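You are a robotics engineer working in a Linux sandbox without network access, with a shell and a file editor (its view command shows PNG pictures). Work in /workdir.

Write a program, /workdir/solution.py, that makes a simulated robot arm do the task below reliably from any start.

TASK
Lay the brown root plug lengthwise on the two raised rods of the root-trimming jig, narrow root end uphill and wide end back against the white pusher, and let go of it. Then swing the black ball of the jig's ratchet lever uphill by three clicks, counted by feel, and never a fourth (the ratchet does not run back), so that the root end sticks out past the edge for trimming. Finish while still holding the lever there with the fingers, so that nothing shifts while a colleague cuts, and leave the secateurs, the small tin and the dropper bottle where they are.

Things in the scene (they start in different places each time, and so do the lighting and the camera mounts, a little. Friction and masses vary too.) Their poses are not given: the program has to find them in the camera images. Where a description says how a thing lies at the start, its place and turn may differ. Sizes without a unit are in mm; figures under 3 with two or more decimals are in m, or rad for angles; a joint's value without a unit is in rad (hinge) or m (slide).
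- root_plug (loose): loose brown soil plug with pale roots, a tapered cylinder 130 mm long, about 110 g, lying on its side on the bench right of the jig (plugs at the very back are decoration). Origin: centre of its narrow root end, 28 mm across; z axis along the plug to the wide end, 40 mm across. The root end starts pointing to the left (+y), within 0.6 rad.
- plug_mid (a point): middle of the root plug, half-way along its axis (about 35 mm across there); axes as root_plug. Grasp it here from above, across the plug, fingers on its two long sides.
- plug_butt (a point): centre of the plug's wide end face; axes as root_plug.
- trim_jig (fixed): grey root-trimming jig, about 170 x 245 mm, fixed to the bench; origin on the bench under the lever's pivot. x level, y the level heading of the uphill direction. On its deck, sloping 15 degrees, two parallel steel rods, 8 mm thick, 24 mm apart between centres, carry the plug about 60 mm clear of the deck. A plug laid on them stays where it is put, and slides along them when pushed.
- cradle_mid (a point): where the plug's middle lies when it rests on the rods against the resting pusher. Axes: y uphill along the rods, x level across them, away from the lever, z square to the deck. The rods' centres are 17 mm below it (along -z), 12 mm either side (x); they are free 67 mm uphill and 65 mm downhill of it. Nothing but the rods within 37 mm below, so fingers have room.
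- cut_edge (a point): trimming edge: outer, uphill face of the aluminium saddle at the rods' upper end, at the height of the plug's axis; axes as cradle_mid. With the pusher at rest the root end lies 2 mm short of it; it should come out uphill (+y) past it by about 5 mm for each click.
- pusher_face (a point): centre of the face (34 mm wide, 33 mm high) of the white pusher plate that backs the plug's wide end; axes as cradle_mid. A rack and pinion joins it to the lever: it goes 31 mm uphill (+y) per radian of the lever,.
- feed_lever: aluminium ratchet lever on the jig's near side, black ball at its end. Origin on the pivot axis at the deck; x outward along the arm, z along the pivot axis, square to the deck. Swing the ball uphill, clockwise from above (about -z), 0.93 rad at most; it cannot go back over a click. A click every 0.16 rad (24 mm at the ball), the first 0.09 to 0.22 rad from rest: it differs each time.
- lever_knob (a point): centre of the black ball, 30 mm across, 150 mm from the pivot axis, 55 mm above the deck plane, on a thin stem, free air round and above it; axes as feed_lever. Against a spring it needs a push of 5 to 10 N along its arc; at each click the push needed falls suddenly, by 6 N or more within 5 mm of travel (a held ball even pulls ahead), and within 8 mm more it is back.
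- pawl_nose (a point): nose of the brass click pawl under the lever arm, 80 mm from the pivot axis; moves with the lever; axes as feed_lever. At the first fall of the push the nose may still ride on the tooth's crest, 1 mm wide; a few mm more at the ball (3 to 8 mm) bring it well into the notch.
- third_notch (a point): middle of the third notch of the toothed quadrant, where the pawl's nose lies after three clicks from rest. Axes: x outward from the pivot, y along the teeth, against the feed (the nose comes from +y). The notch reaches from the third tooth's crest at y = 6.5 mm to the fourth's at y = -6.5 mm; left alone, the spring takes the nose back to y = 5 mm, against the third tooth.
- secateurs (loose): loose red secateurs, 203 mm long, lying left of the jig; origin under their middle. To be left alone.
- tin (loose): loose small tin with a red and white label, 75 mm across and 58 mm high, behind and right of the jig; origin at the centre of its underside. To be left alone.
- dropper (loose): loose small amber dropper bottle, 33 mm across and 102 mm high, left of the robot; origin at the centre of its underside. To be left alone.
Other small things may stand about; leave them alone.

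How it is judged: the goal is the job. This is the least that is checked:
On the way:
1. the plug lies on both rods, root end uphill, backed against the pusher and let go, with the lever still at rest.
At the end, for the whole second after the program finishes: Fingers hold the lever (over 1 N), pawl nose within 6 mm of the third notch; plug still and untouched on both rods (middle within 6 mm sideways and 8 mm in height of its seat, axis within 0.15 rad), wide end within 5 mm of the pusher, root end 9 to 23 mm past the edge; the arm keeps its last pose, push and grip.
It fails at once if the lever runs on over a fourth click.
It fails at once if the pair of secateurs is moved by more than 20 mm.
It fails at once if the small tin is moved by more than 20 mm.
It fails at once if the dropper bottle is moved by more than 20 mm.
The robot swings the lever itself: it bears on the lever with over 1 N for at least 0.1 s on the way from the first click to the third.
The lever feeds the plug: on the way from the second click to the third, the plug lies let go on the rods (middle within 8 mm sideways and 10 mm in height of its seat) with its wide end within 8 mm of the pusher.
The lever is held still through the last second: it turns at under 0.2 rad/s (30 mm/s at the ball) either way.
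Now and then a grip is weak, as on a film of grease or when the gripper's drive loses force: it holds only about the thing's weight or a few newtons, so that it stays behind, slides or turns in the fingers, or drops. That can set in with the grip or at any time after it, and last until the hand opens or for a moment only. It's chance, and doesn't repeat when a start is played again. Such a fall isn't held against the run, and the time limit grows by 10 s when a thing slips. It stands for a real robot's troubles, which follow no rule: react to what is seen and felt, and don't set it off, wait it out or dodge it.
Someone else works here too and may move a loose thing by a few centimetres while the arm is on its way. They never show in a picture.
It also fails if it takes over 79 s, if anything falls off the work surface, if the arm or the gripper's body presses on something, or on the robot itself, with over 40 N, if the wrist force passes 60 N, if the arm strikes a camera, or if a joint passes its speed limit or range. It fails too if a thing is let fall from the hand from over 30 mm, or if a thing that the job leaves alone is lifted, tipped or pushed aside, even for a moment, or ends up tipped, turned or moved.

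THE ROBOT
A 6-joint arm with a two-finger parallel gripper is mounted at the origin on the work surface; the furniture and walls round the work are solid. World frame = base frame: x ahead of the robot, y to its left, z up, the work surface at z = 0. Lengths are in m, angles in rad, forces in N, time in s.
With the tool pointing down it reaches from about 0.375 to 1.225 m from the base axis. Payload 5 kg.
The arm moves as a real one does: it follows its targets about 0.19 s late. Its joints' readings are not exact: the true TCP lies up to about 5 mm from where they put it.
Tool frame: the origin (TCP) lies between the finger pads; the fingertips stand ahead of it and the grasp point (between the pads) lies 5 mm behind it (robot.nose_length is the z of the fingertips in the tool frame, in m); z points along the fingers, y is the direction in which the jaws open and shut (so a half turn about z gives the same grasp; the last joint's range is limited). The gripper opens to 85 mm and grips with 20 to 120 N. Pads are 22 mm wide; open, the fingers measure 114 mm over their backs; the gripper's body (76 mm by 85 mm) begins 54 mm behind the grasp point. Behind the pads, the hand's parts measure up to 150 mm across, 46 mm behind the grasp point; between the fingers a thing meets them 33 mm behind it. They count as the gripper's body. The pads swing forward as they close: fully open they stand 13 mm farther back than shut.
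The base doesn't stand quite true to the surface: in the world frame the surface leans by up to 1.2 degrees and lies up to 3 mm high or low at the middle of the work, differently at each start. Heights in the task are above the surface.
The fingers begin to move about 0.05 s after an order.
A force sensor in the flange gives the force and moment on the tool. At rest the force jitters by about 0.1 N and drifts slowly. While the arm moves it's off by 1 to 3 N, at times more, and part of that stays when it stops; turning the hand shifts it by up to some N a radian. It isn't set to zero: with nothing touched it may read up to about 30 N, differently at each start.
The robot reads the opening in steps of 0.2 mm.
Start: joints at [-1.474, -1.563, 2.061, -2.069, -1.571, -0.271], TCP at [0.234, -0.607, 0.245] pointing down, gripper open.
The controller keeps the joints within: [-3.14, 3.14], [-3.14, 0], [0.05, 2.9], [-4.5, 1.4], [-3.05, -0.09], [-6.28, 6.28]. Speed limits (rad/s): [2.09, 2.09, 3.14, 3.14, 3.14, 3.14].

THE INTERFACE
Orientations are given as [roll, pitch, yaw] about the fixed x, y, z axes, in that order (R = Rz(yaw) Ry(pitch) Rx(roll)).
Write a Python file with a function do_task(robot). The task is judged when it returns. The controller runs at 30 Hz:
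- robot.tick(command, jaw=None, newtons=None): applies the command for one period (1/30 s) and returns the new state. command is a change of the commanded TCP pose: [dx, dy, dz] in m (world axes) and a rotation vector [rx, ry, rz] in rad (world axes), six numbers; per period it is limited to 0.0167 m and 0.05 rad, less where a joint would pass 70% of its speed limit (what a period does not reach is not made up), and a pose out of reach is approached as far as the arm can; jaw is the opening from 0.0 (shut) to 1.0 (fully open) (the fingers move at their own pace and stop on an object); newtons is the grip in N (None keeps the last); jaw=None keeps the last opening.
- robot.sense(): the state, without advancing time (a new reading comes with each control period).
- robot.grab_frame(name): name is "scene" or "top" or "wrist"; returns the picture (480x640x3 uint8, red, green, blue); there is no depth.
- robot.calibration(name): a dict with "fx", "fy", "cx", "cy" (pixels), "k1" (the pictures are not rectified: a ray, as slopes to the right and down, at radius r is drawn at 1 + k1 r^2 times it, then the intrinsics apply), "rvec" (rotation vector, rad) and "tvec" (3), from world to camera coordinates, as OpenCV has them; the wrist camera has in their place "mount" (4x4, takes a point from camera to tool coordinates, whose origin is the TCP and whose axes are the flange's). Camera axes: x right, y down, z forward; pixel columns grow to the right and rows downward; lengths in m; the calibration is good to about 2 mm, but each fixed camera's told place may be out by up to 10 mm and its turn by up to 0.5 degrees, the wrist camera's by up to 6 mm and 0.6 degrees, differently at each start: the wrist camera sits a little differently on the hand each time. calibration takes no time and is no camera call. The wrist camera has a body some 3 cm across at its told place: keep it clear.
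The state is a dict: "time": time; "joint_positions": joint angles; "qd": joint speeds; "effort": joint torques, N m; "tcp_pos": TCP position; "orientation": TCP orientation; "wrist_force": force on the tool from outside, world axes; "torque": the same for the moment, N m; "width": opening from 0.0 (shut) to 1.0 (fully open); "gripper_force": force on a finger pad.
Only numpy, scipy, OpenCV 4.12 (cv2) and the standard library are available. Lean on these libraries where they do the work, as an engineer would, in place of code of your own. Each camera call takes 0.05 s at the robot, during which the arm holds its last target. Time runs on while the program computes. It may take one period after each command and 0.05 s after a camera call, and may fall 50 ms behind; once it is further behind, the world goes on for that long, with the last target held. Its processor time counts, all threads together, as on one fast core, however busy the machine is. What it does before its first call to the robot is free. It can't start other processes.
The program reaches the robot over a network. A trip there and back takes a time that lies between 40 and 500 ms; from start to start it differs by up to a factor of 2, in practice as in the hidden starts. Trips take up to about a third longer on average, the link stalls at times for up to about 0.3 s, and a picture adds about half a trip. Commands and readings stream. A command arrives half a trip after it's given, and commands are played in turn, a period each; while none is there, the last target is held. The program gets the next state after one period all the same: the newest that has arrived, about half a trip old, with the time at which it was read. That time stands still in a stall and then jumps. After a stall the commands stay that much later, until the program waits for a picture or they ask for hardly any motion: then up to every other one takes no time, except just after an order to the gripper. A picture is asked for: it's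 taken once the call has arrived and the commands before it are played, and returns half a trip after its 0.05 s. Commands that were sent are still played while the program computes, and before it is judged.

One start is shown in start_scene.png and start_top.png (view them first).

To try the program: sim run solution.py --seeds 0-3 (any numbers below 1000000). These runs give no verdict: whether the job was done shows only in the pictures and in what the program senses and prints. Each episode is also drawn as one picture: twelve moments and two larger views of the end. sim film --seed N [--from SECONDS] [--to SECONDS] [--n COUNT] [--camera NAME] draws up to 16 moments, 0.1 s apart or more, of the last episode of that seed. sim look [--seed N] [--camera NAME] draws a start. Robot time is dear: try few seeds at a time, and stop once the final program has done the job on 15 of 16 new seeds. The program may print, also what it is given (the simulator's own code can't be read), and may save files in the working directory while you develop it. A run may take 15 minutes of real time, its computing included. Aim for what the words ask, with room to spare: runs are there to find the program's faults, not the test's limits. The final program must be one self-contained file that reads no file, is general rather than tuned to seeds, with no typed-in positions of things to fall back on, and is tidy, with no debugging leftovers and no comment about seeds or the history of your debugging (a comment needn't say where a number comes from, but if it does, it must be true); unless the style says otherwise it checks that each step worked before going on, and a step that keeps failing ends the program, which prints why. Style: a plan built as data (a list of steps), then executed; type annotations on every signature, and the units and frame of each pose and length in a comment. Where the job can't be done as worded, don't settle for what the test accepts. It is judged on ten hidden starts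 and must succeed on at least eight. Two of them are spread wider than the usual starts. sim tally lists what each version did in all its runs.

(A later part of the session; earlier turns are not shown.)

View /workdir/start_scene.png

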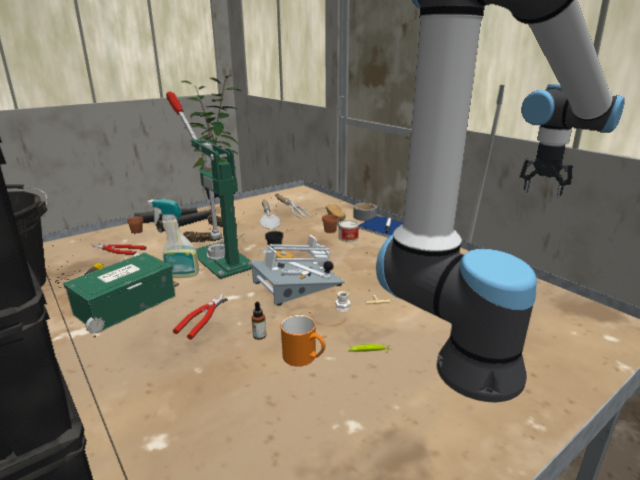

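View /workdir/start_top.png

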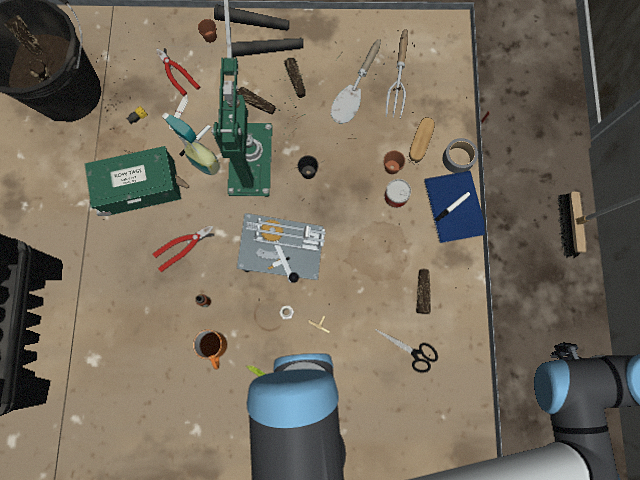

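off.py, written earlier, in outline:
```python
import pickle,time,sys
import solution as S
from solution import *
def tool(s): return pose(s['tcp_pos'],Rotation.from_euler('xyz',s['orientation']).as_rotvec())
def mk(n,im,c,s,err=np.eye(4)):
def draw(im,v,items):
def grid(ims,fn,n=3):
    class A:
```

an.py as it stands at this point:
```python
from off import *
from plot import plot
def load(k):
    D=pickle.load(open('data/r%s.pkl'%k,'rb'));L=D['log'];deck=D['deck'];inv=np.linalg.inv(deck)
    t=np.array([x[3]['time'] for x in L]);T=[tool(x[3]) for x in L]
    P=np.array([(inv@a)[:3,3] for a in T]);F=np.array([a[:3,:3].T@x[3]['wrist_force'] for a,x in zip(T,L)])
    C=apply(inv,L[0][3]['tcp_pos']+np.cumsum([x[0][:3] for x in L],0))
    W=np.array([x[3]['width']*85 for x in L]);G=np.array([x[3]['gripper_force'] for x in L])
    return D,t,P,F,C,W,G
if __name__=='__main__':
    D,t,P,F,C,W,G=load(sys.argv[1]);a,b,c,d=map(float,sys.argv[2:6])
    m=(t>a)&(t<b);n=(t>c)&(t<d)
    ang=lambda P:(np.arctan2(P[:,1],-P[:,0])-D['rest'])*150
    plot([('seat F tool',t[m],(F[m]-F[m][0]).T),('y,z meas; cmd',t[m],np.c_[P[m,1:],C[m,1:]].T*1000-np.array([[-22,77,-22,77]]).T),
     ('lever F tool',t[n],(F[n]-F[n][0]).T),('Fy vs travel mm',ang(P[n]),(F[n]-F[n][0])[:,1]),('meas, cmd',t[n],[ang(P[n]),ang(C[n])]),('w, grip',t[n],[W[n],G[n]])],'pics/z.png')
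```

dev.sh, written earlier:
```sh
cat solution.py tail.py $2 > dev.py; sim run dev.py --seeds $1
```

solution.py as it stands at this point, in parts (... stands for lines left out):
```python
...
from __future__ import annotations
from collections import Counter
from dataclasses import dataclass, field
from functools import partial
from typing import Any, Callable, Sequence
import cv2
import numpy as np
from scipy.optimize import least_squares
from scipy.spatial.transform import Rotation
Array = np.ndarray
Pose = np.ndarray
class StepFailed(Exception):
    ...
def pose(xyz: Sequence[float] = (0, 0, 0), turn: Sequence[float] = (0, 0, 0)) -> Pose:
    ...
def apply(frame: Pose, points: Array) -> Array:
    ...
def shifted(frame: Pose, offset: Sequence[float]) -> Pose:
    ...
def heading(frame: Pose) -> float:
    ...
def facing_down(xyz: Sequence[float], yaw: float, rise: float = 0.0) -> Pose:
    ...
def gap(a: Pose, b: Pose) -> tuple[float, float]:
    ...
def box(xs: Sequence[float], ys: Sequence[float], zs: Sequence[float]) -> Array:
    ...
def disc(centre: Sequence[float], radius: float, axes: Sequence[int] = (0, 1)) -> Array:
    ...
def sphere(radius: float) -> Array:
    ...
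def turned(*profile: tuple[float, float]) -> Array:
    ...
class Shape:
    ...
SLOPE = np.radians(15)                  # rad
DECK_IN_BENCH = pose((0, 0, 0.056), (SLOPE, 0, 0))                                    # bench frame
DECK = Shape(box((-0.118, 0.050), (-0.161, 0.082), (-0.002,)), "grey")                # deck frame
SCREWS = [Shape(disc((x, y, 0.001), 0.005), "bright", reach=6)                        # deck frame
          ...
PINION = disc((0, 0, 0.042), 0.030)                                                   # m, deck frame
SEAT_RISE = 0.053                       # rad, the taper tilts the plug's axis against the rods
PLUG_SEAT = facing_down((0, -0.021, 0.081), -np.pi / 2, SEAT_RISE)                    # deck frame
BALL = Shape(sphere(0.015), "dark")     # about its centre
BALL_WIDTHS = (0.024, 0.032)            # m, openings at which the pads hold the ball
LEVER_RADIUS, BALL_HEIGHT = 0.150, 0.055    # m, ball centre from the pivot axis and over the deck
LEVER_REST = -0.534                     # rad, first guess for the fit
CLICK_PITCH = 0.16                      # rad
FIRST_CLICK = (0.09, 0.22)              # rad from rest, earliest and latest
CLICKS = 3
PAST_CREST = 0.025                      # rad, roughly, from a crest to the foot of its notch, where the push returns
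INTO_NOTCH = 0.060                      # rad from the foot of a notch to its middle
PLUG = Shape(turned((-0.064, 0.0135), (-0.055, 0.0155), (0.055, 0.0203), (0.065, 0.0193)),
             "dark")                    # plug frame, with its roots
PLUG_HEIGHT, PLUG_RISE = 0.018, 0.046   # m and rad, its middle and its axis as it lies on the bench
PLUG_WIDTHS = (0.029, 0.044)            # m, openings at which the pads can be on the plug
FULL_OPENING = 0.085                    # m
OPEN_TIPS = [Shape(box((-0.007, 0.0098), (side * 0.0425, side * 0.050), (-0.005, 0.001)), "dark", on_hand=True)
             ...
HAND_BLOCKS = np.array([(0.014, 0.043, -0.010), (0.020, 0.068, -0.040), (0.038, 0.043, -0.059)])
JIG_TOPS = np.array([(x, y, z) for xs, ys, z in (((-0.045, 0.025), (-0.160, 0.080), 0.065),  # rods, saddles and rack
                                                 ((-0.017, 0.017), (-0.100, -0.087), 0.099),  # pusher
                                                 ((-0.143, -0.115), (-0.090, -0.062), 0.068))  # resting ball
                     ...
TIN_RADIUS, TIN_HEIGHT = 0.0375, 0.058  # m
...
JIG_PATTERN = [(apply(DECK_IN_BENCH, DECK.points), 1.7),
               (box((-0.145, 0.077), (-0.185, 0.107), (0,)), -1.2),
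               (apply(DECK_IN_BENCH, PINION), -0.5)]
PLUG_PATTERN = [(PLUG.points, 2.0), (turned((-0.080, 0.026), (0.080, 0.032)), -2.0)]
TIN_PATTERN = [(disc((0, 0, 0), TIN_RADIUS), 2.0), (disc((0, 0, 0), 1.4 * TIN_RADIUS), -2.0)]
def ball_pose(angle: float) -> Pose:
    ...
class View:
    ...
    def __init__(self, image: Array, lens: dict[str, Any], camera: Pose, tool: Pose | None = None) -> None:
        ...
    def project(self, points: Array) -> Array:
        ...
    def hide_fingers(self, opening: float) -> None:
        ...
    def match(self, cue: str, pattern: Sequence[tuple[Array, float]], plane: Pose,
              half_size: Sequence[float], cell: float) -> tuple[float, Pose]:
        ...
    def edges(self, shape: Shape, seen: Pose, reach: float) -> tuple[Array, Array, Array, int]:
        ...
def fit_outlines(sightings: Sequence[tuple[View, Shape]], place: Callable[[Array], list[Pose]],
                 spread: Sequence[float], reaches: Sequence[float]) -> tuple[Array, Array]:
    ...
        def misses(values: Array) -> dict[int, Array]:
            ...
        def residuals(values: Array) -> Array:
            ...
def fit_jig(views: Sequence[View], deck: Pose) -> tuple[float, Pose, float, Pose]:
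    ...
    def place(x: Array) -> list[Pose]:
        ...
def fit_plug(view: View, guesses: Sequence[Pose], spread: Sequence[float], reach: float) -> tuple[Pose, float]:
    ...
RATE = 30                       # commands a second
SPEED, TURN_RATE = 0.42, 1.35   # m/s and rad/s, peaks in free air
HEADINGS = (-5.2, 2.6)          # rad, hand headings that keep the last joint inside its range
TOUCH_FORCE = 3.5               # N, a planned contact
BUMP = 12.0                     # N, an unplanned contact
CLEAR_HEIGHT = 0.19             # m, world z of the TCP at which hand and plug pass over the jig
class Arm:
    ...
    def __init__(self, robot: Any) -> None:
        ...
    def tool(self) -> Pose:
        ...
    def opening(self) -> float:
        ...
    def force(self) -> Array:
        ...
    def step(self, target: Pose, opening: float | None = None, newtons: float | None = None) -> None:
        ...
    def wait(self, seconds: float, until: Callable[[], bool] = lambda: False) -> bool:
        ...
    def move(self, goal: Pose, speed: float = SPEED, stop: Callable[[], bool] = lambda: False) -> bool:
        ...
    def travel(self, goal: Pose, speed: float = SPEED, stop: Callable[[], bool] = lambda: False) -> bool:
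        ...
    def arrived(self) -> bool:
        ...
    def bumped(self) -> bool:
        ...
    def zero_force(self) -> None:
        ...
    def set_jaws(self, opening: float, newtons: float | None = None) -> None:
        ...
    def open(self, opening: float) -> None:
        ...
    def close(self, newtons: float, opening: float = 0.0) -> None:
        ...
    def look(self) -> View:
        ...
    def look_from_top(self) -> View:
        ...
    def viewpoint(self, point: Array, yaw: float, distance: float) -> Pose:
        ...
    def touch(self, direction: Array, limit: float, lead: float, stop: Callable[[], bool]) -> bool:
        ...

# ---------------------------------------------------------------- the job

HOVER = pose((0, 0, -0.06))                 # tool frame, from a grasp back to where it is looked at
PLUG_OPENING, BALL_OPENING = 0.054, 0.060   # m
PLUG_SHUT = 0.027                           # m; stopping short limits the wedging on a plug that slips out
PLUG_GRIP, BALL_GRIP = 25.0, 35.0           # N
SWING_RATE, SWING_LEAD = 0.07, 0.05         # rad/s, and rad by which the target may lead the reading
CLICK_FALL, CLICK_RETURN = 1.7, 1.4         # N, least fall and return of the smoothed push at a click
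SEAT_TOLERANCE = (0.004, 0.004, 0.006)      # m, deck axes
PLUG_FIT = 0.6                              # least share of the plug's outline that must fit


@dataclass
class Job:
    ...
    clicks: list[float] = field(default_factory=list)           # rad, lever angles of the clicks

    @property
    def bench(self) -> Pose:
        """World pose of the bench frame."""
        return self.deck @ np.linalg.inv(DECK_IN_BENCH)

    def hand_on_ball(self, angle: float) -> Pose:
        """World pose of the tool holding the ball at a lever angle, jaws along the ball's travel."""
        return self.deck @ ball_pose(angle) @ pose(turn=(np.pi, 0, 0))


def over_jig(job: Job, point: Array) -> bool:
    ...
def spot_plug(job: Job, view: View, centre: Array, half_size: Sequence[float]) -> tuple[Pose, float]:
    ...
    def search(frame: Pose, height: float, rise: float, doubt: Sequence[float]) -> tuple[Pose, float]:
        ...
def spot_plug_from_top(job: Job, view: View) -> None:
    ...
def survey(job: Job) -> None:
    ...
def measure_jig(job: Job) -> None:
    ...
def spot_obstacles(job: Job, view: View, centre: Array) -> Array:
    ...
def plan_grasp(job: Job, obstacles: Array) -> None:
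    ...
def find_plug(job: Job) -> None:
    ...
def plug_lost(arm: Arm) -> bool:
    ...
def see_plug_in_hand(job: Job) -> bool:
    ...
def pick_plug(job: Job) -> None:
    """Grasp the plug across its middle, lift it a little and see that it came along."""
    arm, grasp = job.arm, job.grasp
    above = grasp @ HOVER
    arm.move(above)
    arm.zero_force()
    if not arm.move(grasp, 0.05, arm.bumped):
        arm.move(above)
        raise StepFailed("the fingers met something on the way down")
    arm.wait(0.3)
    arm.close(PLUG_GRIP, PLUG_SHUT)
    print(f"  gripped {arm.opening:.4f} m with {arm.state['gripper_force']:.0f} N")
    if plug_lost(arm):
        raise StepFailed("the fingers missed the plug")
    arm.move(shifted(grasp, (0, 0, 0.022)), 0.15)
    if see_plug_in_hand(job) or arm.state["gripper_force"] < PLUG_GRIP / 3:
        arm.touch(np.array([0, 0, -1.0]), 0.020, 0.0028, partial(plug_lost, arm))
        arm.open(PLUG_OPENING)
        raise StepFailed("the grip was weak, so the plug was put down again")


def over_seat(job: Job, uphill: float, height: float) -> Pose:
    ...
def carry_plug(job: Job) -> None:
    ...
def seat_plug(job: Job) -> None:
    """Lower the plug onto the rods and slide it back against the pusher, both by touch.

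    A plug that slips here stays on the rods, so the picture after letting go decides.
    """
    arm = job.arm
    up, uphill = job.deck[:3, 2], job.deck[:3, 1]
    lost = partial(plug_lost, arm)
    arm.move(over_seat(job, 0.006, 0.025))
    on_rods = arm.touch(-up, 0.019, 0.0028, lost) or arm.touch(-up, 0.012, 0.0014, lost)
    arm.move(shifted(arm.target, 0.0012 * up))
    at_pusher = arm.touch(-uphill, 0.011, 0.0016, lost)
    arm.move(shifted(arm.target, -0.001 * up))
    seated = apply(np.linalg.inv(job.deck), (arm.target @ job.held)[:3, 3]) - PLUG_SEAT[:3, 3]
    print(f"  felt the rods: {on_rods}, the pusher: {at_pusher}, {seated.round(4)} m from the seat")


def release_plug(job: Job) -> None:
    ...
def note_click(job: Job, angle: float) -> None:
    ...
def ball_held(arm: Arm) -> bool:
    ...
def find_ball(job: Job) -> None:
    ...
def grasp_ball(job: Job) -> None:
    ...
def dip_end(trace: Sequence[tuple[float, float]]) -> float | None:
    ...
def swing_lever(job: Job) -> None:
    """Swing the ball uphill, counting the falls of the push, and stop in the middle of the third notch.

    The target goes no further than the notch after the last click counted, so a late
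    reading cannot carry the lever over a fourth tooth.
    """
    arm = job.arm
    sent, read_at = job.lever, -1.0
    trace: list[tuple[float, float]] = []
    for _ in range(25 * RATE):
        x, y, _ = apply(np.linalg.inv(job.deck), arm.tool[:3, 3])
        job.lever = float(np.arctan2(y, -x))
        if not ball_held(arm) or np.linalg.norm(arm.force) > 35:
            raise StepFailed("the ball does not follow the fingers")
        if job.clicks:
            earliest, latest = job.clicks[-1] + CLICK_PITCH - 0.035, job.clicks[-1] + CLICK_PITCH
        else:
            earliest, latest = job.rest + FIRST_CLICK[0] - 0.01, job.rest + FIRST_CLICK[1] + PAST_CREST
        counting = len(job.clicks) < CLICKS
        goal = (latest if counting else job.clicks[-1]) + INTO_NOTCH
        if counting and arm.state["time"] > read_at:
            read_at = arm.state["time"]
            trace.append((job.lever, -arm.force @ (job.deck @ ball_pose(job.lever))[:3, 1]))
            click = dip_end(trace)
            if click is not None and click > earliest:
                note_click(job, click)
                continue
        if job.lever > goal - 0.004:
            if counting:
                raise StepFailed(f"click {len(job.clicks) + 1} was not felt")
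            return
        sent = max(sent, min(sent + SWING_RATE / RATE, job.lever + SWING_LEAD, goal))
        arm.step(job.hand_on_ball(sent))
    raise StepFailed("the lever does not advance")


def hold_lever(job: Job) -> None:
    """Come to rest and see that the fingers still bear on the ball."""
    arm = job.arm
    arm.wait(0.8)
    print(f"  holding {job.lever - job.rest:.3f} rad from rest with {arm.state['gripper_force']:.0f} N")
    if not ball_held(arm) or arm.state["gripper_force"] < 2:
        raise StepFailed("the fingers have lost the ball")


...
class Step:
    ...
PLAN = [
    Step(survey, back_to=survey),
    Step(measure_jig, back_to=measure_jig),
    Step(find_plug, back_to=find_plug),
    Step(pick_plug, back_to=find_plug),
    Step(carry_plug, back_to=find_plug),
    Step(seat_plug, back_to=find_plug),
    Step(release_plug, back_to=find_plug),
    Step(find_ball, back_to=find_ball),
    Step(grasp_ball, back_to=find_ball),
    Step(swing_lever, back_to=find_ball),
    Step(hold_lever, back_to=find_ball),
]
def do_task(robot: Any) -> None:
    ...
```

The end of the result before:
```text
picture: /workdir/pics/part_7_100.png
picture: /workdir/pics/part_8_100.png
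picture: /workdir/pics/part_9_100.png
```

```bash
cd /workdir; cat > x3.py <<'E'
def inspect(job):
    arm=job.arm;arm.look()
    arm.open(FULL_OPENING);arm.move(arm.target@HOVER)
    arm.travel(job.deck@shifted(PLUG_SEAT,(0,.015,.08)))
    p,s=fit_plug(arm.look(),[job.deck@shifted(PLUG_SEAT,(0,.015,0))],(0.01,0.004,0.002,0.02,0.05),25)
    print('fed',(np.linalg.inv(job.deck)@p)[:3,3]-PLUG_SEAT[:3,3],s)
    arm.travel(arm.viewpoint(apply(job.deck,(0,.03,.07)),heading(job.deck),.2));arm.look()
    t=job.hand_on_ball(job.clicks[-1])@pose(turn=(0,0,-np.pi/2))@pose(turn=(0,-.45,0))
    c=apply(job.deck@ball_pose(job.clicks[-1]),(.07,0,-.04))
    arm.travel(shifted(t,c-apply(t@arm.mount,(0,-.02,.24))));arm.look()
PLAN.append(Step(inspect,inspect,1))
E
sh dev.sh 10 x3.py | tail -12; cat > pol.py <<'E'
from off import *
import glob,os
f=max(glob.glob('data/r*.pkl'),key=os.path.getmtime)
D=pickle.load(open(f,'rb'));deck=D['deck'];pics=D['pics'];e=np.linalg.inv(pics[1][2]['mount'])@D['mount']
rows=[]
for i in (1,-6,-5):
    v=mk(*pics[i],e);A=np.linspace(-.1,1.0,1400);R=np.linspace(.095,.06,300)
    a,r=np.meshgrid(A+D['rest'],R);P=np.stack([-r*np.cos(a),r*np.sin(a),0*r+.016],-1).reshape(-1,3)
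    p=v.project(apply(np.linalg.inv(v.camera)@deck,P)).astype(np.float32).reshape(300,1400,2)
    im=cv2.remap(np.ascontiguousarray(pics[i][1][...,::-1]),p,None,cv2.INTER_CUBIC)
    for c in D['clicks']: u=int((c-D['rest']+.1)/1.1*1400);cv2.line(im,(u,0),(u,60),(0,0,255),2)
    cv2.line(im,(0,128),(1400,128),(0,255,0),1);cv2.line(im,(127,0),(127,60),(255,0,0),2)
    rows.append(im)
b=np.hstack([pics[-3][1],pics[-2][1]])[...,::-1]
cv2.imwrite('pics/z.png',np.vstack(rows+[cv2.resize(b,(1400,525))]))
E
python3 pol.py
```

View /workdir/pics/z.png

```text
     31.2 s  swing_lever
      click 1 at 0.175 rad from rest
      click 2 at 0.334 rad from rest
      click 3 at 0.495 rad from rest
     39.6 s  hold_lever
      holding 0.551 rad from rest with 35 N
     40.4 s  inspect
    fed [ 0.00054334  0.01699955 -0.00100122] 0.8809206631429026
     50.8 s  done: the lever is held in its third notch
    log 039560
seed 10 drawn, picture: /workdir/pics/film_20_10.png
1 run
```

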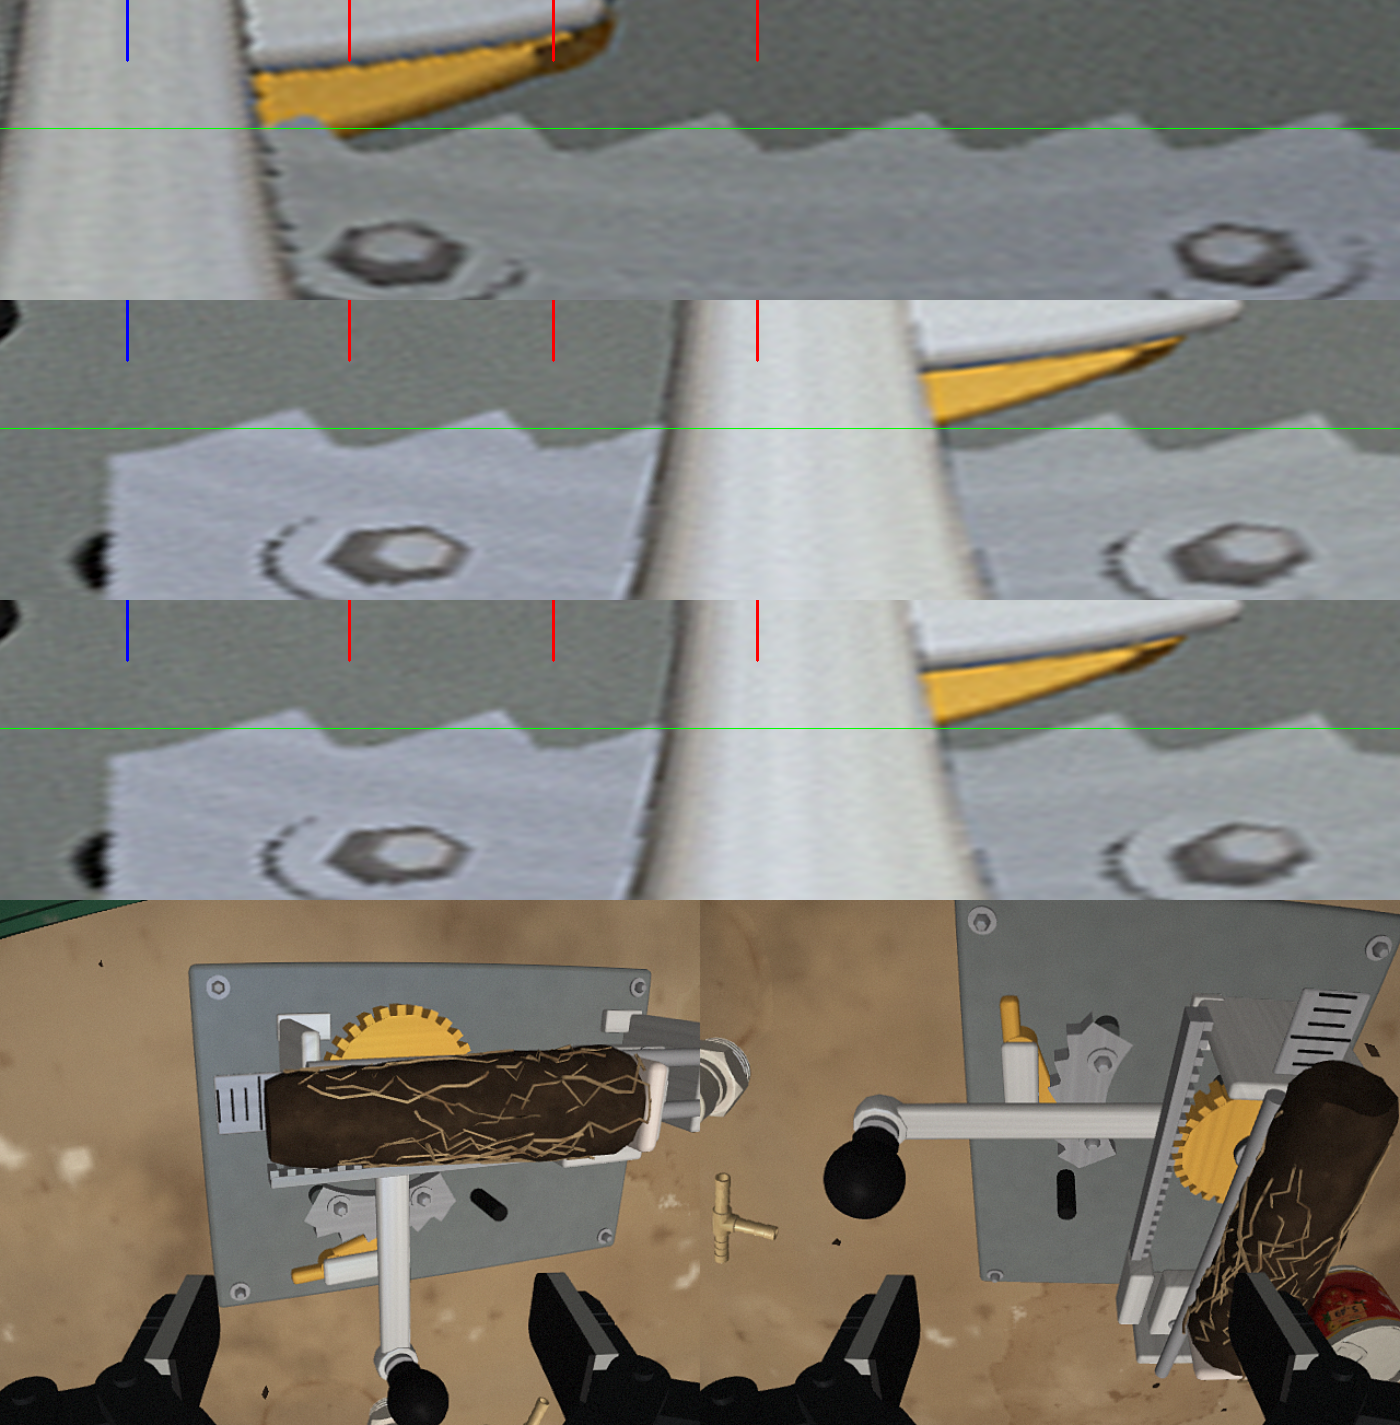

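```bash
cd /workdir; f(){ sim run solution.py --seeds $1 | tee -a v1.txt | grep -E "^seed.*(ran|stopped)|peaks|failed|Giving|click|from its seat|felt|done|moved 0.0(0[4-9]|[1-9])"; }; f 104-107; f 108-111
```

```text
seed 104: ran (42.5 s, 1.15 s of it while the program computed)
  peaks (forces smoothed over 0.04 s; joint_speed as a share of its limit): {'wrist_N': 13.6, 'joint_speed': 0.49}
      felt the rods: True, the pusher: True, [ 0.     -0.0006  0.0008] m from the seat
      plug [ 0.0003  0.002  -0.0016] m from its seat, turned 0.00 rad, fit 0.82
      click 1 at 0.186 rad from rest
      click 2 at 0.350 rad from rest
      click 3 at 0.511 rad from rest
     41.1 s  done: the lever is held in its third notch
seed 105: ran (43.55 s, 1.23 s of it while the program computed)
  peaks (forces smoothed over 0.04 s; joint_speed as a share of its limit): {'wrist_N': 14.46, 'joint_speed': 0.49}; upsets: ['root_plug was moved 29 mm at 7.4 s']
      felt the rods: True, the pusher: True, [ 0.     -0.0007 -0.0003] m from the seat
      plug [-0.0001  0.0013 -0.0019] m from its seat, turned 0.00 rad, fit 0.82
      click 1 at 0.186 rad from rest
      click 2 at 0.347 rad from rest
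      click 3 at 0.508 rad from rest
     42.1 s  done: the lever is held in its third notch
seed 106: ran (44.77 s, 1.15 s of it while the program computed)
  peaks (forces smoothed over 0.04 s; joint_speed as a share of its limit): {'wrist_N': 13.06, 'joint_speed': 0.5}
      felt the rods: True, the pusher: True, [ 0.     -0.0008  0.0003] m from the seat
      plug [-0.0001  0.0014 -0.0011] m from its seat, turned 0.00 rad, fit 0.83
      click 1 at 0.130 rad from rest
      click 2 at 0.288 rad from rest
      click 3 at 0.449 rad from rest
     43.4 s  done: the lever is held in its third notch
seed 107: ran (45.49 s, 1.18 s of it while the program computed)
  peaks (forces smoothed over 0.04 s; joint_speed as a share of its limit): {'wrist_N': 12.46, 'joint_speed': 0.49}
      felt the rods: True, the pusher: True, [-0.     -0.0006 -0.0007] m from the seat
      plug [-0.0002  0.0017 -0.0021] m from its seat, turned 0.01 rad, fit 0.82
      click 1 at 0.173 rad from rest
      click 2 at 0.336 rad from rest
      click 3 at 0.495 rad from rest
     44.1 s  done: the lever is held in its third notch
seed 108: ran (45.51 s, 1.09 s of it while the program computed)
  peaks (forces smoothed over 0.04 s; joint_speed as a share of its limit): {'wrist_N': 14.45, 'joint_speed': 0.53}; upsets: ['root_plug was moved 27 mm at 1.6 s']
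      felt the rods: True, the pusher: True, [-0.     -0.0008  0.0014] m from the seat
      plug [-0.0001  0.0026 -0.0016] m from its seat, turned 0.01 rad, fit 0.83
      click 1 at 0.199 rad from rest
      click 2 at 0.365 rad from rest
      click 3 at 0.518 rad from rest
     44.1 s  done: the lever is held in its third notch
seed 109: ran (42.24 s, 1.14 s of it while the program computed)
  peaks (forces smoothed over 0.04 s; joint_speed as a share of its limit): {'wrist_N': 13.02, 'joint_speed': 0.49}
      felt the rods: True, the pusher: True, [ 0.     -0.0004  0.    ] m from the seat
      plug [ 0.0001  0.0018 -0.0019] m from its seat, turned 0.00 rad, fit 0.83
      click 1 at 0.166 rad from rest
      click 2 at 0.327 rad from rest
      click 3 at 0.488 rad from rest
     40.9 s  done: the lever is held in its third notch
seed 110: ran (44.1 s, 1.12 s of it while the program computed)
  peaks (forces smoothed over 0.04 s; joint_speed as a share of its limit): {'wrist_N': 11.92, 'joint_speed': 0.6}
      felt the rods: True, the pusher: True, [-0.     -0.0006  0.0012] m from the seat
      plug [ 0.0002  0.0026 -0.0021] m from its seat, turned 0.01 rad, fit 0.80
      click 1 at 0.200 rad from rest
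      click 2 at 0.361 rad from rest
      click 3 at 0.522 rad from rest
     42.7 s  done: the lever is held in its third notch
seed 111: ran (42.25 s, 1.14 s of it while the program computed)
  peaks (forces smoothed over 0.04 s; joint_speed as a share of its limit): {'wrist_N': 13.1, 'joint_speed': 0.61}
      felt the rods: True, the pusher: True, [ 0.     -0.0004  0.0008] m from the seat
      plug [-0.      0.0021 -0.0015] m from its seat, turned 0.00 rad, fit 0.82
      click 1 at 0.148 rad from rest
      click 2 at 0.311 rad from rest
      click 3 at 0.470 rad from rest
     40.9 s  done: the lever is held in its third notch
```

```bash
cd /workdir; f(){ sim run solution.py --seeds $1 | tee -a v1.txt | grep -E "^seed.*(ran|stopped)|peaks|failed|Giving|click|from its seat|felt|done|moved 0.0(0[4-9]|[1-9])"; }; f 112-115; python3 -c "
import cv2,numpy as np,glob
r=[]
for s in range(100,116):
    a=cv2.imread(glob.glob('pics/film_*_%d.png'%s)[0])[675:]
    r.append(np.hstack([cv2.resize(a[:,150:500],(210,270)),cv2.resize(a[130:310,780:980],(300,270),interpolation=cv2.INTER_CUBIC)]))
cv2.imwrite('pics/z.png',np.vstack([np.hstack(r[k:k+4]) for k in range(0,16,4)]))"; sim tally; grep holding v1.txt | awk '{print $2}' | sort | sed -n '1p;$p'
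```

View /workdir/pics/z.png

```text
seed 112: ran (43.18 s, 1.27 s of it while the program computed)
  peaks (forces smoothed over 0.04 s; joint_speed as a share of its limit): {'wrist_N': 15.54, 'joint_speed': 0.49}
      felt the rods: True, the pusher: True, [ 0.     -0.0006  0.0002] m from the seat
      plug [ 0.      0.0011 -0.0016] m from its seat, turned 0.00 rad, fit 0.83
      click 1 at 0.220 rad from rest
      click 2 at 0.375 rad from rest
      click 3 at 0.542 rad from rest
     41.8 s  done: the lever is held in its third notch
seed 113: ran (42.32 s, 1.1 s of it while the program computed)
  peaks (forces smoothed over 0.04 s; joint_speed as a share of its limit): {'wrist_N': 12.97, 'joint_speed': 0.5}
      felt the rods: True, the pusher: True, [ 0.     -0.0005 -0.0008] m from the seat
      plug [ 0.0002  0.0007 -0.0022] m from its seat, turned 0.00 rad, fit 0.85
      click 1 at 0.179 rad from rest
      click 2 at 0.340 rad from rest
      click 3 at 0.501 rad from rest
     40.9 s  done: the lever is held in its third notch
seed 114: ran (45.35 s, 1.13 s of it while the program computed)
  peaks (forces smoothed over 0.04 s; joint_speed as a share of its limit): {'wrist_N': 12.9, 'joint_speed': 0.49}
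      felt the rods: True, the pusher: True, [ 0.     -0.0002 -0.0005] m from the seat
      plug [-0.0001  0.0025 -0.0026] m from its seat, turned 0.01 rad, fit 0.81
      click 1 at 0.166 rad from rest
      click 2 at 0.323 rad from rest
      click 3 at 0.486 rad from rest
     44.0 s  done: the lever is held in its third notch
seed 115: ran (65.04 s, 1.17 s of it while the program computed)
  peaks (forces smoothed over 0.04 s; joint_speed as a share of its limit): {'wrist_N': 12.73, 'joint_speed': 0.49}
      felt the rods: True, the pusher: True, [-0.     -0.0006 -0.0002] m from the seat
      plug [ 0.0001  0.0015 -0.0019] m from its seat, turned 0.01 rad, fit 0.86
      click 1 at 0.226 rad from rest
      click 2 at 0.387 rad from rest
      click 3 at 0.546 rad from rest
      failed: the lever does not advance
      click 3 at 0.544 rad from rest
     63.6 s  done: the lever is held in its third notch
versions 1-2: 2 runs
version 3, dev.py: 1 runs, on seeds 0; peak wrist force 54 N, highest fall 0 mm, largest shift of a thing to be left alone 0 mm
version 4, dev.py: 1 runs, on seeds 0; peak wrist force 60 N, highest fall 0 mm, largest shift of a thing to be left alone 0 mm
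version 5, dev.py: 1 runs, on seeds 0; peak wrist force 16 N, highest fall 0 mm, largest shift of a thing to be left alone 0 mm
version 6, dev.py: 4 runs, on seeds 1-4; peak wrist force 18 N, highest fall 0 mm, largest shift of a thing to be left alone 0 mm
version 7, dev.py: 1 runs, on seeds 9; peak wrist force 60 N, highest fall 67 mm, largest shift of a thing to be left alone 0 mm
version 8, dev.py: 1 runs, on seeds 12; peak wrist force 61 N, highest fall 115 mm, largest shift of a thing to be left alone 2 mm
version 9, dev.py: 1 runs, on seeds 7; peak wrist force 68 N, highest fall 14 mm, largest shift of a thing to be left alone 0 mm
version 10, dev.py: 1 runs, on seeds 9; peak wrist force 13 N, highest fall 46 mm, largest shift of a thing to be left alone 0 mm
version 11, dev.py: 1 runs, on seeds 8; peak wrist force 12 N, highest fall 10 mm, largest shift of a thing to be left alone 0 mm
version 12, dev.py: 1 runs, on seeds 7; peak wrist force 35 N, highest fall 13 mm, largest shift of a thing to be left alone 0 mm
version 13, solution.py as it stands: 16 runs, on seeds 100-115; peak wrist force 16 N, highest fall 0 mm, largest shift of a thing to be left alone 0 mm
version 14, dev.py: 1 runs, on seeds 10; peak wrist force 12 N, highest fall 0 mm, largest shift of a thing to be left alone 0 mm
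0.505
0.600
```

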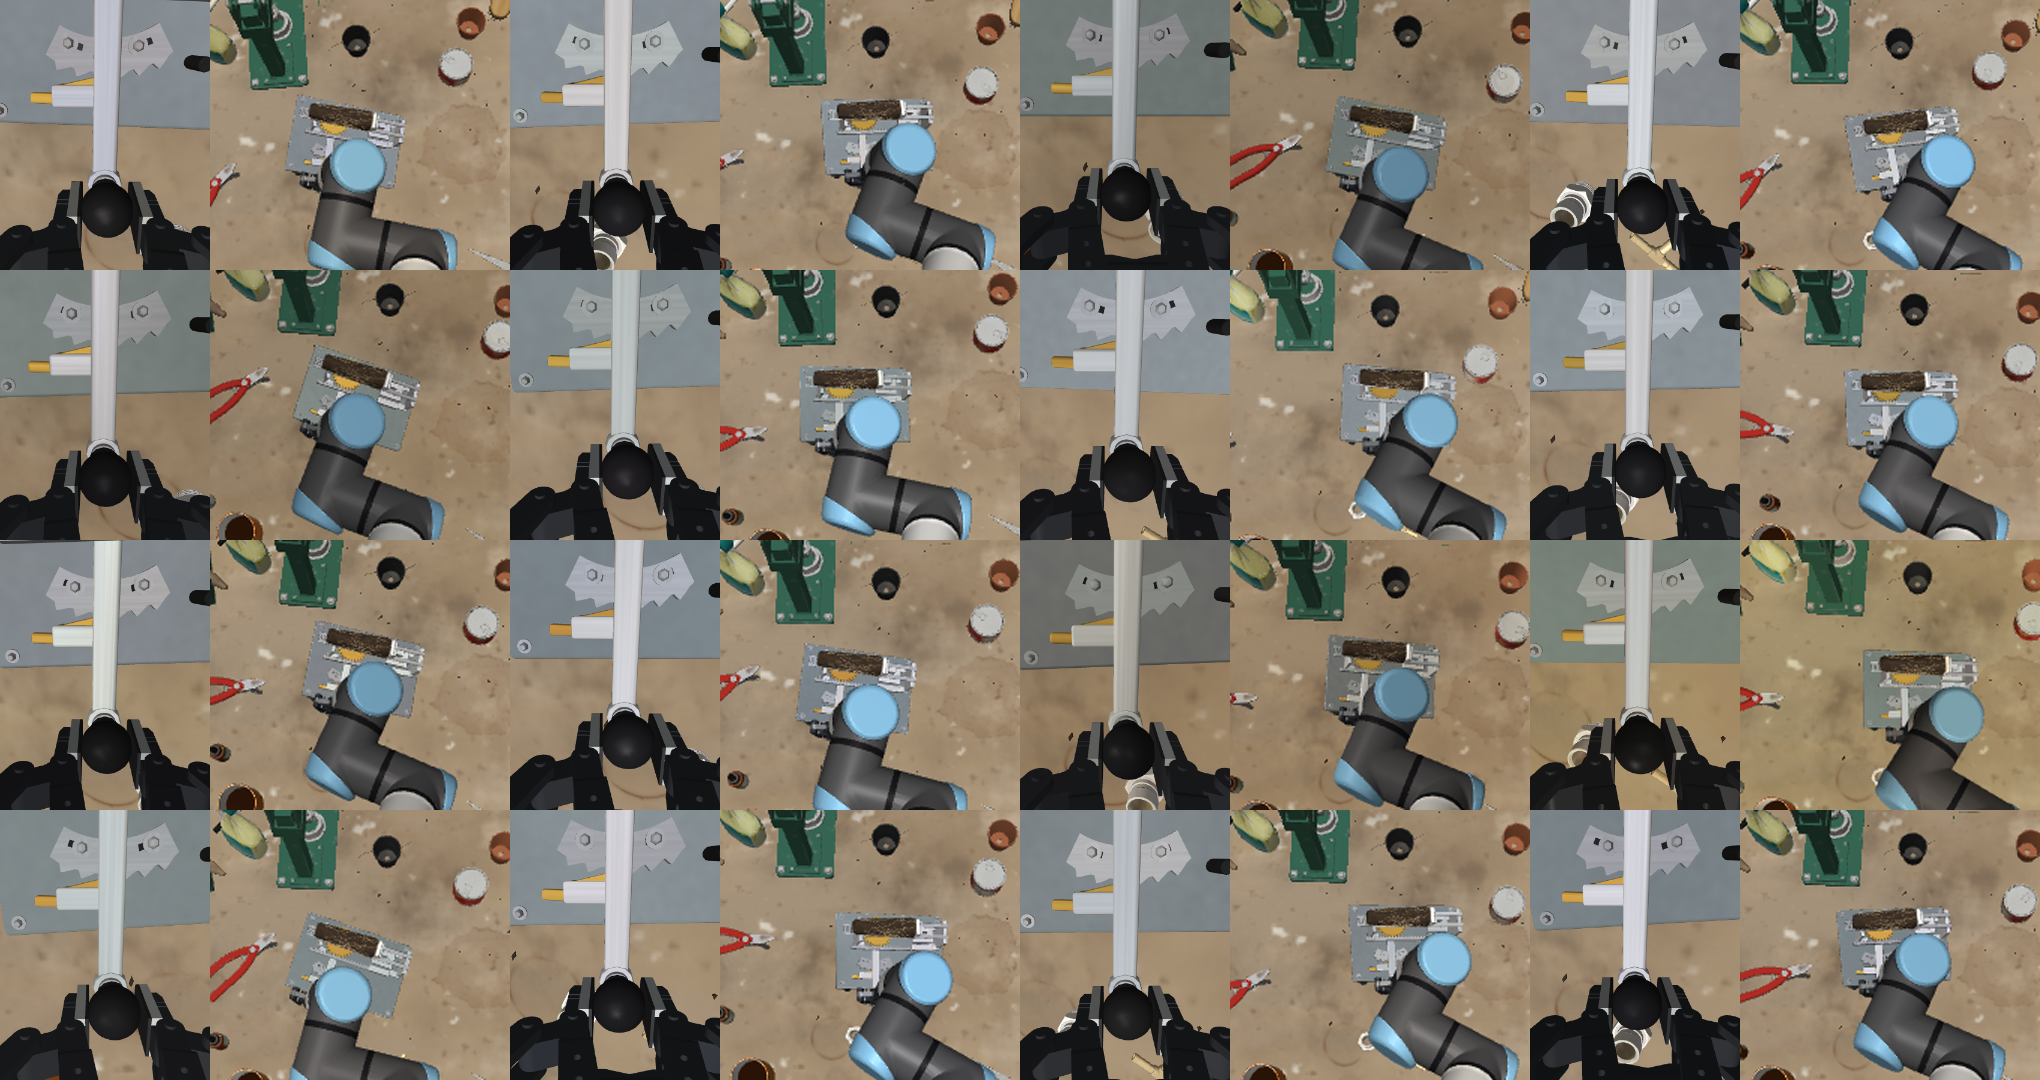

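```bash
cd /workdir; python3 - <<'E'
exec(open('ed.py').read())
rep("""        x, y, _ = apply(np.linalg.inv(job.deck), arm.tool[:3, 3])
        job.lever = float(np.arctan2(y, -x))
""","""        job.lever = job.hand_angle()
""")
rep('''    def hand_on_ball(''','''    def hand_angle(self) -> float:
        """Lever angle (rad) at which the tool is read."""
        x, y, _ = apply(np.linalg.inv(self.deck), self.arm.tool[:3, 3])
        return float(np.arctan2(y, -x))

    def hand_on_ball(''')
rep("        if job.lever > goal - 0.004:","        if sent >= goal and job.lever > goal - SWING_SLACK:")
rep("CLICK_FALL, CLICK_RETURN =","SWING_SLACK = 0.02                          # rad by which the loaded arm may stay short of its target\nCLICK_FALL, CLICK_RETURN =")
between('    """Come to rest and see that the fingers still','    if not ball_held(arm) or arm.state["gripper_force"] < 2','''    """Come to rest and see that the fingers still bear on the ball, well inside the notch."""
    arm = job.arm
    arm.wait(1.0)
    job.lever = job.hand_angle()
    into = job.lever - job.clicks[-1]
    print(f"  holding {into:.3f} rad into the notch with {arm.state['gripper_force']:.0f} N")
    if abs(into - INTO_NOTCH) > 2 * SWING_SLACK:
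        raise StepFailed("the lever is not near the middle of the notch")
''')
save()
E
sh dev.sh 115 | tail -12; cat > t6.py <<'E'
from an import *
import glob,os
D,t,P,F,C,W,G=load(max(glob.glob('data/r*.pkl'),key=os.path.getmtime)[6:12])
for k in range(0,len(t),40): print(round(t[k],1),((P[k]-C[k])*1000).round(2))
print((P[-1]-C[-1])*1000)
E
python3 t6.py | tail -22
```

```text
     30.8 s  grasp_ball
      gripped 0.0277 m with 34 N
     32.7 s  swing_lever
      click 1 at 0.226 rad from rest
      click 2 at 0.387 rad from rest
      click 3 at 0.548 rad from rest
     41.4 s  hold_lever
      holding 0.056 rad into the notch with 35 N
     42.4 s  done: the lever is held in its third notch
    log 029863
seed 115 drawn, picture: /workdir/pics/film_33_115.png
1 run
14.3 [ -0.02 -16.85 -63.39]
15.6 [-47.3  -75.02  19.68]
17.0 [-21.31 -34.44   9.1 ]
18.5 [-0.06  0.76 -0.09]
19.8 [-0.07  0.    2.26]
21.2 [-0.09  0.01  0.19]
22.5 [-0.08  0.    1.09]
23.8 [-0.07  1.03 -0.13]
25.2 [-0.08  1.49 -0.09]
26.5 [ -0.29  -0.01 -46.96]
28.0 [13.53  4.64 -1.65]
29.4 [22.01  7.41 -2.65]
30.9 [-0.01  0.01  0.21]
32.2 [-0.02  0.01  0.14]
33.5 [ 1.7  -3.06  0.31]
34.9 [ 1.49 -3.25  0.38]
36.2 [ 1.18 -3.21  0.35]
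37.6 [ 0.99 -3.49  0.42]
38.9 [ 0.71 -3.51  0.43]
40.2 [ 0.42 -3.58  0.43]
41.6 [ 0.27 -1.5   0.42]
[ 0.3227 -0.607   0.4135]
```

```bash
cd /workdir; f(){ sim run solution.py --seeds $1 | tee -a v2.txt | grep -E "^seed.*(ran|stopped)|peaks|failed|Giving|click 3|from its seat|False|holding|moved 0.0(0[4-9]|[1-9])"; }; f 200-203; f 204-207
```

```text
seed 200: ran (51.51 s, 1.4 s of it while the program computed)
  peaks (forces smoothed over 0.04 s; joint_speed as a share of its limit): {'wrist_N': 40.83, 'joint_speed': 0.49}
      plug moved 0.0075 m and 0.01 rad in the hand, fit 0.79
      failed: the grip was weak, so the plug was put down again
      plug [-0.      0.0014 -0.0022] m from its seat, turned 0.00 rad, fit 0.83
      click 3 at 0.490 rad from rest
      holding 0.057 rad into the notch with 35 N
seed 201: ran (43.58 s, 1.12 s of it while the program computed)
  peaks (forces smoothed over 0.04 s; joint_speed as a share of its limit): {'wrist_N': 11.5, 'joint_speed': 0.51}
      plug [-0.      0.0017 -0.0019] m from its seat, turned 0.00 rad, fit 0.83
      click 3 at 0.470 rad from rest
      holding 0.056 rad into the notch with 35 N
seed 202: ran (42.9 s, 1.14 s of it while the program computed)
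  peaks (forces smoothed over 0.04 s; joint_speed as a share of its limit): {'wrist_N': 12.29, 'joint_speed': 0.5}
      plug [ 0.0005  0.0024 -0.0021] m from its seat, turned 0.01 rad, fit 0.80
      click 3 at 0.515 rad from rest
      holding 0.056 rad into the notch with 35 N
seed 203: ran (47.59 s, 1.23 s of it while the program computed)
  peaks (forces smoothed over 0.04 s; joint_speed as a share of its limit): {'wrist_N': 16.23, 'joint_speed': 0.49}; upsets: ['root_plug was moved 23 mm at 9.9 s']
      plug [ 0.0002  0.002  -0.0011] m from its seat, turned 0.00 rad, fit 0.81
      click 3 at 0.516 rad from rest
      holding 0.057 rad into the notch with 35 N
seed 204: ran (42.85 s, 1.23 s of it while the program computed)
  peaks (forces smoothed over 0.04 s; joint_speed as a share of its limit): {'wrist_N': 13.47, 'joint_speed': 0.49}
      plug [ 0.0002  0.0014 -0.002 ] m from its seat, turned 0.01 rad, fit 0.83
      click 3 at 0.548 rad from rest
      holding 0.057 rad into the notch with 35 N
seed 205: ran (44.41 s, 1.24 s of it while the program computed)
  peaks (forces smoothed over 0.04 s; joint_speed as a share of its limit): {'wrist_N': 13.49, 'joint_speed': 0.49}; upsets: ['root_plug was moved 21 mm at 7.7 s']
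      plug [ 0.0001  0.0004 -0.0014] m from its seat, turned 0.01 rad, fit 0.85
      click 3 at 0.506 rad from rest
      holding 0.057 rad into the notch with 35 N
seed 206: ran (43.53 s, 1.35 s of it while the program computed)
  peaks (forces smoothed over 0.04 s; joint_speed as a share of its limit): {'wrist_N': 11.82, 'joint_speed': 0.56}; upsets: ['root_plug was moved 22 mm at 8.7 s']
      plug [ 0.0002  0.0011 -0.002 ] m from its seat, turned 0.00 rad, fit 0.84
      click 3 at 0.456 rad from rest
      holding 0.057 rad into the notch with 35 N
seed 207: ran (43.35 s, 1.26 s of it while the program computed)
  peaks (forces smoothed over 0.04 s; joint_speed as a share of its limit): {'wrist_N': 12.14, 'joint_speed': 0.49}; upsets: ['root_plug was moved 16 mm at 1.9 s']
      plug [ 0.0002  0.0009 -0.0016] m from its seat, turned 0.00 rad, fit 0.84
      click 3 at 0.464 rad from rest
      holding 0.056 rad into the notch with 35 N
```

```bash
cd /workdir; sed -n '1,32p' v2.txt; sim film --seed 200 --from 10.5 --to 18 --n 16 --camera wrist
```

```text
seed 200: ran (51.51 s, 1.4 s of it while the program computed)
  peaks (forces smoothed over 0.04 s; joint_speed as a share of its limit): {'wrist_N': 40.83, 'joint_speed': 0.49}
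  printed:
      0.0 s  survey
      jig at [0.63  0.095], heading -0.21, match 0.67
      plug at [ 0.4086 -0.3129  0.0179], heading -1.08, fit 0.98
      0.0 s  measure_jig
      pivot at [0.6311 0.1047 0.0594], camera off by [ 0.0007  0.0005 -0.0003] m, fit 0.86
      5.3 s  find_plug
      plug at [ 0.4145 -0.3059  0.0171], heading -1.09, fit 0.94
      plug at [ 0.4146 -0.3064  0.0173], heading -1.09, fit 0.88
      9.3 s  pick_plug
      gripped 0.0358 m with 24 N
      plug moved 0.0075 m and 0.01 rad in the hand, fit 0.79
      failed: the grip was weak, so the plug was put down again
     16.1 s  find_plug
      plug at [ 0.4178 -0.312   0.0174], heading -1.09, fit 0.94
      plug at [ 0.418  -0.3127  0.0174], heading -1.09, fit 0.88
     19.2 s  pick_plug
      gripped 0.0358 m with 24 N
      plug moved 0.0001 m and 0.01 rad in the hand, fit 0.78
     23.0 s  carry_plug
      plug moved 0.0002 m and 0.00 rad in the hand, fit 0.78
     27.2 s  seat_plug
      felt the rods: True, the pusher: True, [ 0.     -0.0005 -0.0002] m from the seat
     34.7 s  release_plug
      plug [-0.      0.0014 -0.0022] m from its seat, turned 0.00 rad, fit 0.83
     36.0 s  find_ball
      ball at -0.008 rad from rest, fit 0.99
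     39.4 s  grasp_ball
      gripped 0.0277 m with 34 N
     41.3 s  swing_lever
picture: /workdir/pics/part_10_200.png
```

View /workdir/pics/part_10_200.png

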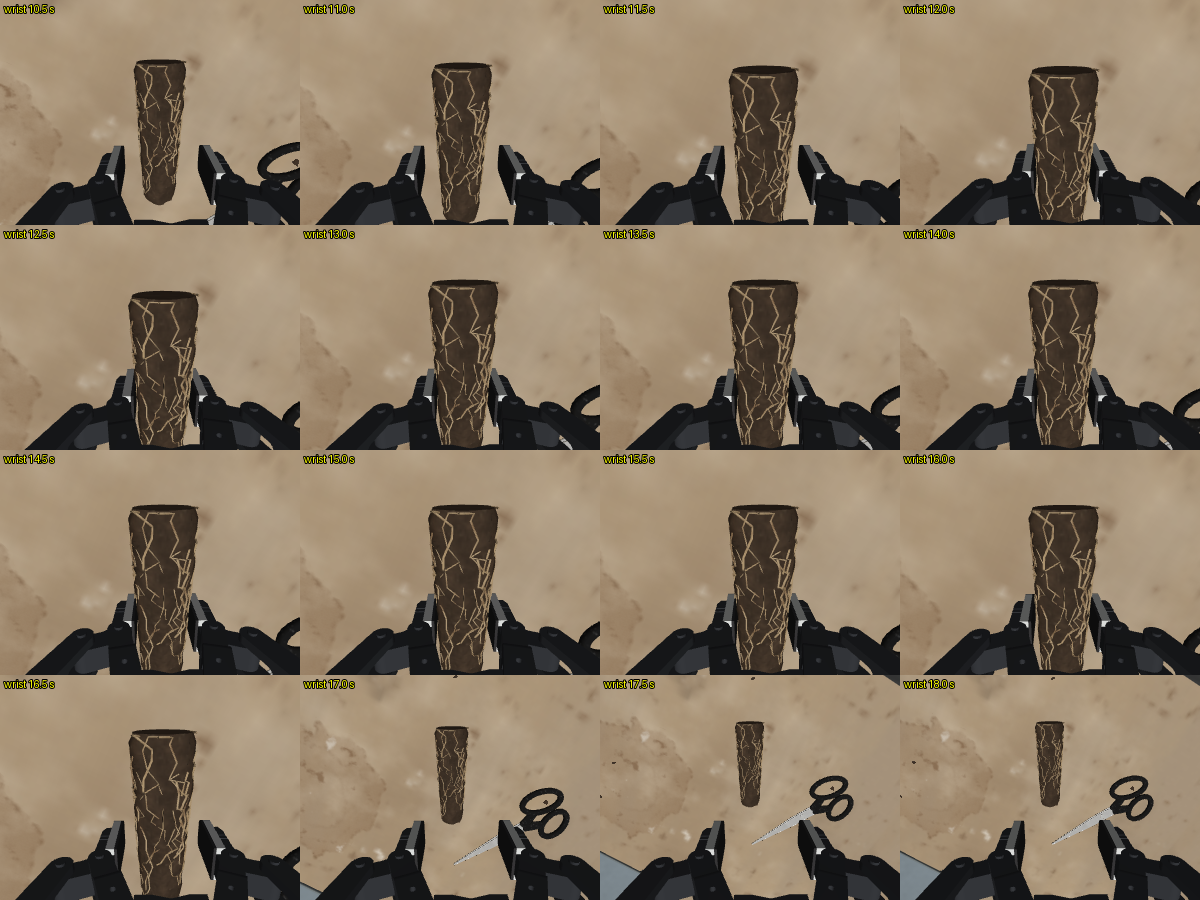

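```bash
cd /workdir; python3 - <<'E'
exec(open('ed.py').read())
rep("0.020, 0.0028, partial","0.018, TOUCH_LEAD, partial")
rep("arm.touch(-up, 0.019, 0.0028, lost) or arm.touch(-up, 0.012, 0.0014, lost)","arm.touch(-up, 0.019, APPROACH_LEAD, lost) or arm.touch(-up, 0.012, TOUCH_LEAD, lost)")
rep("0.011, 0.0016, lost","0.011, TOUCH_LEAD, lost")
rep("SWING_RATE, SWING_LEAD =","TOUCH_LEAD, APPROACH_LEAD = 0.0015, 0.0021  # m, where a contact is expected and where it is not\nSWING_RATE, SWING_LEAD =")
save()
E
awk 'length>120{print FNR}' solution.py
f(){ sim run solution.py --seeds $1 | tee -a v3.txt | grep -E "^seed.*(ran|stopped)|peaks|failed|Giving|click 3|from its seat|False|holding|moved 0.0(0[4-9]|[1-9])"; }; f 300-303; f 304-307
```

```text
seed 300: ran (46.12 s, 1.22 s of it while the program computed)
  peaks (forces smoothed over 0.04 s; joint_speed as a share of its limit): {'wrist_N': 13.28, 'joint_speed': 0.54}; upsets: ['root_plug was moved 15 mm at 8.3 s']
      plug [ 0.0003  0.002  -0.0016] m from its seat, turned 0.00 rad, fit 0.82
      click 3 at 0.473 rad from rest
      holding 0.057 rad into the notch with 35 N
seed 301: ran (42.53 s, 1.17 s of it while the program computed)
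  peaks (forces smoothed over 0.04 s; joint_speed as a share of its limit): {'wrist_N': 12.14, 'joint_speed': 0.49}; upsets: ['root_plug was moved 23 mm at 6.6 s']
      plug [ 0.0003  0.0027 -0.0021] m from its seat, turned 0.01 rad, fit 0.83
      click 3 at 0.458 rad from rest
      holding 0.056 rad into the notch with 35 N
seed 302: ran (46.91 s, 1.13 s of it while the program computed)
  peaks (forces smoothed over 0.04 s; joint_speed as a share of its limit): {'wrist_N': 11.98, 'joint_speed': 0.49}; upsets: ['root_plug was moved 35 mm at 7.9 s']
      plug moved 0.0046 m and 0.01 rad in the hand, fit 0.79
      plug [-0.      0.0021 -0.002 ] m from its seat, turned 0.00 rad, fit 0.82
      click 3 at 0.529 rad from rest
      holding 0.057 rad into the notch with 35 N
seed 303: ran (43.44 s, 1.2 s of it while the program computed)
  peaks (forces smoothed over 0.04 s; joint_speed as a share of its limit): {'wrist_N': 12.85, 'joint_speed': 0.5}
      plug [ 0.0001  0.0015 -0.0019] m from its seat, turned 0.00 rad, fit 0.83
      click 3 at 0.466 rad from rest
      holding 0.057 rad into the notch with 35 N
seed 304: ran (46.8 s, 1.38 s of it while the program computed)
  peaks (forces smoothed over 0.04 s; joint_speed as a share of its limit): {'wrist_N': 12.82, 'joint_speed': 0.56}
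      plug [ 0.0006  0.0007 -0.0014] m from its seat, turned 0.00 rad, fit 0.86
      click 3 at 0.529 rad from rest
      holding 0.057 rad into the notch with 35 N
seed 305: ran (44.33 s, 1.26 s of it while the program computed)
  peaks (forces smoothed over 0.04 s; joint_speed as a share of its limit): {'wrist_N': 11.44, 'joint_speed': 0.5}; upsets: ['root_plug was moved 32 mm at 2.0 s']
      plug [ 0.0002  0.0013 -0.002 ] m from its seat, turned 0.00 rad, fit 0.83
      click 3 at 0.537 rad from rest
      holding 0.056 rad into the notch with 35 N
seed 306: ran (54.81 s, 1.48 s of it while the program computed)
  peaks (forces smoothed over 0.04 s; joint_speed as a share of its limit): {'wrist_N': 39.85, 'joint_speed': 0.53}; upsets: ['root_plug was moved 31 mm at 1.3 s']
      plug moved 0.0100 m and 0.02 rad in the hand, fit 0.72
      failed: the grip was weak, so the plug was put down again
      plug [ 0.      0.0021 -0.0021] m from its seat, turned 0.00 rad, fit 0.81
      click 3 at 0.449 rad from rest
      holding 0.056 rad into the notch with 35 N
seed 307: ran (42.7 s, 1.34 s of it while the program computed)
  peaks (forces smoothed over 0.04 s; joint_speed as a share of its limit): {'wrist_N': 12.27, 'joint_speed': 0.49}
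      plug [ 0.0004  0.001  -0.001 ] m from its seat, turned 0.00 rad, fit 0.83
      click 3 at 0.525 rad from rest
      holding 0.056 rad into the notch with 35 N
```

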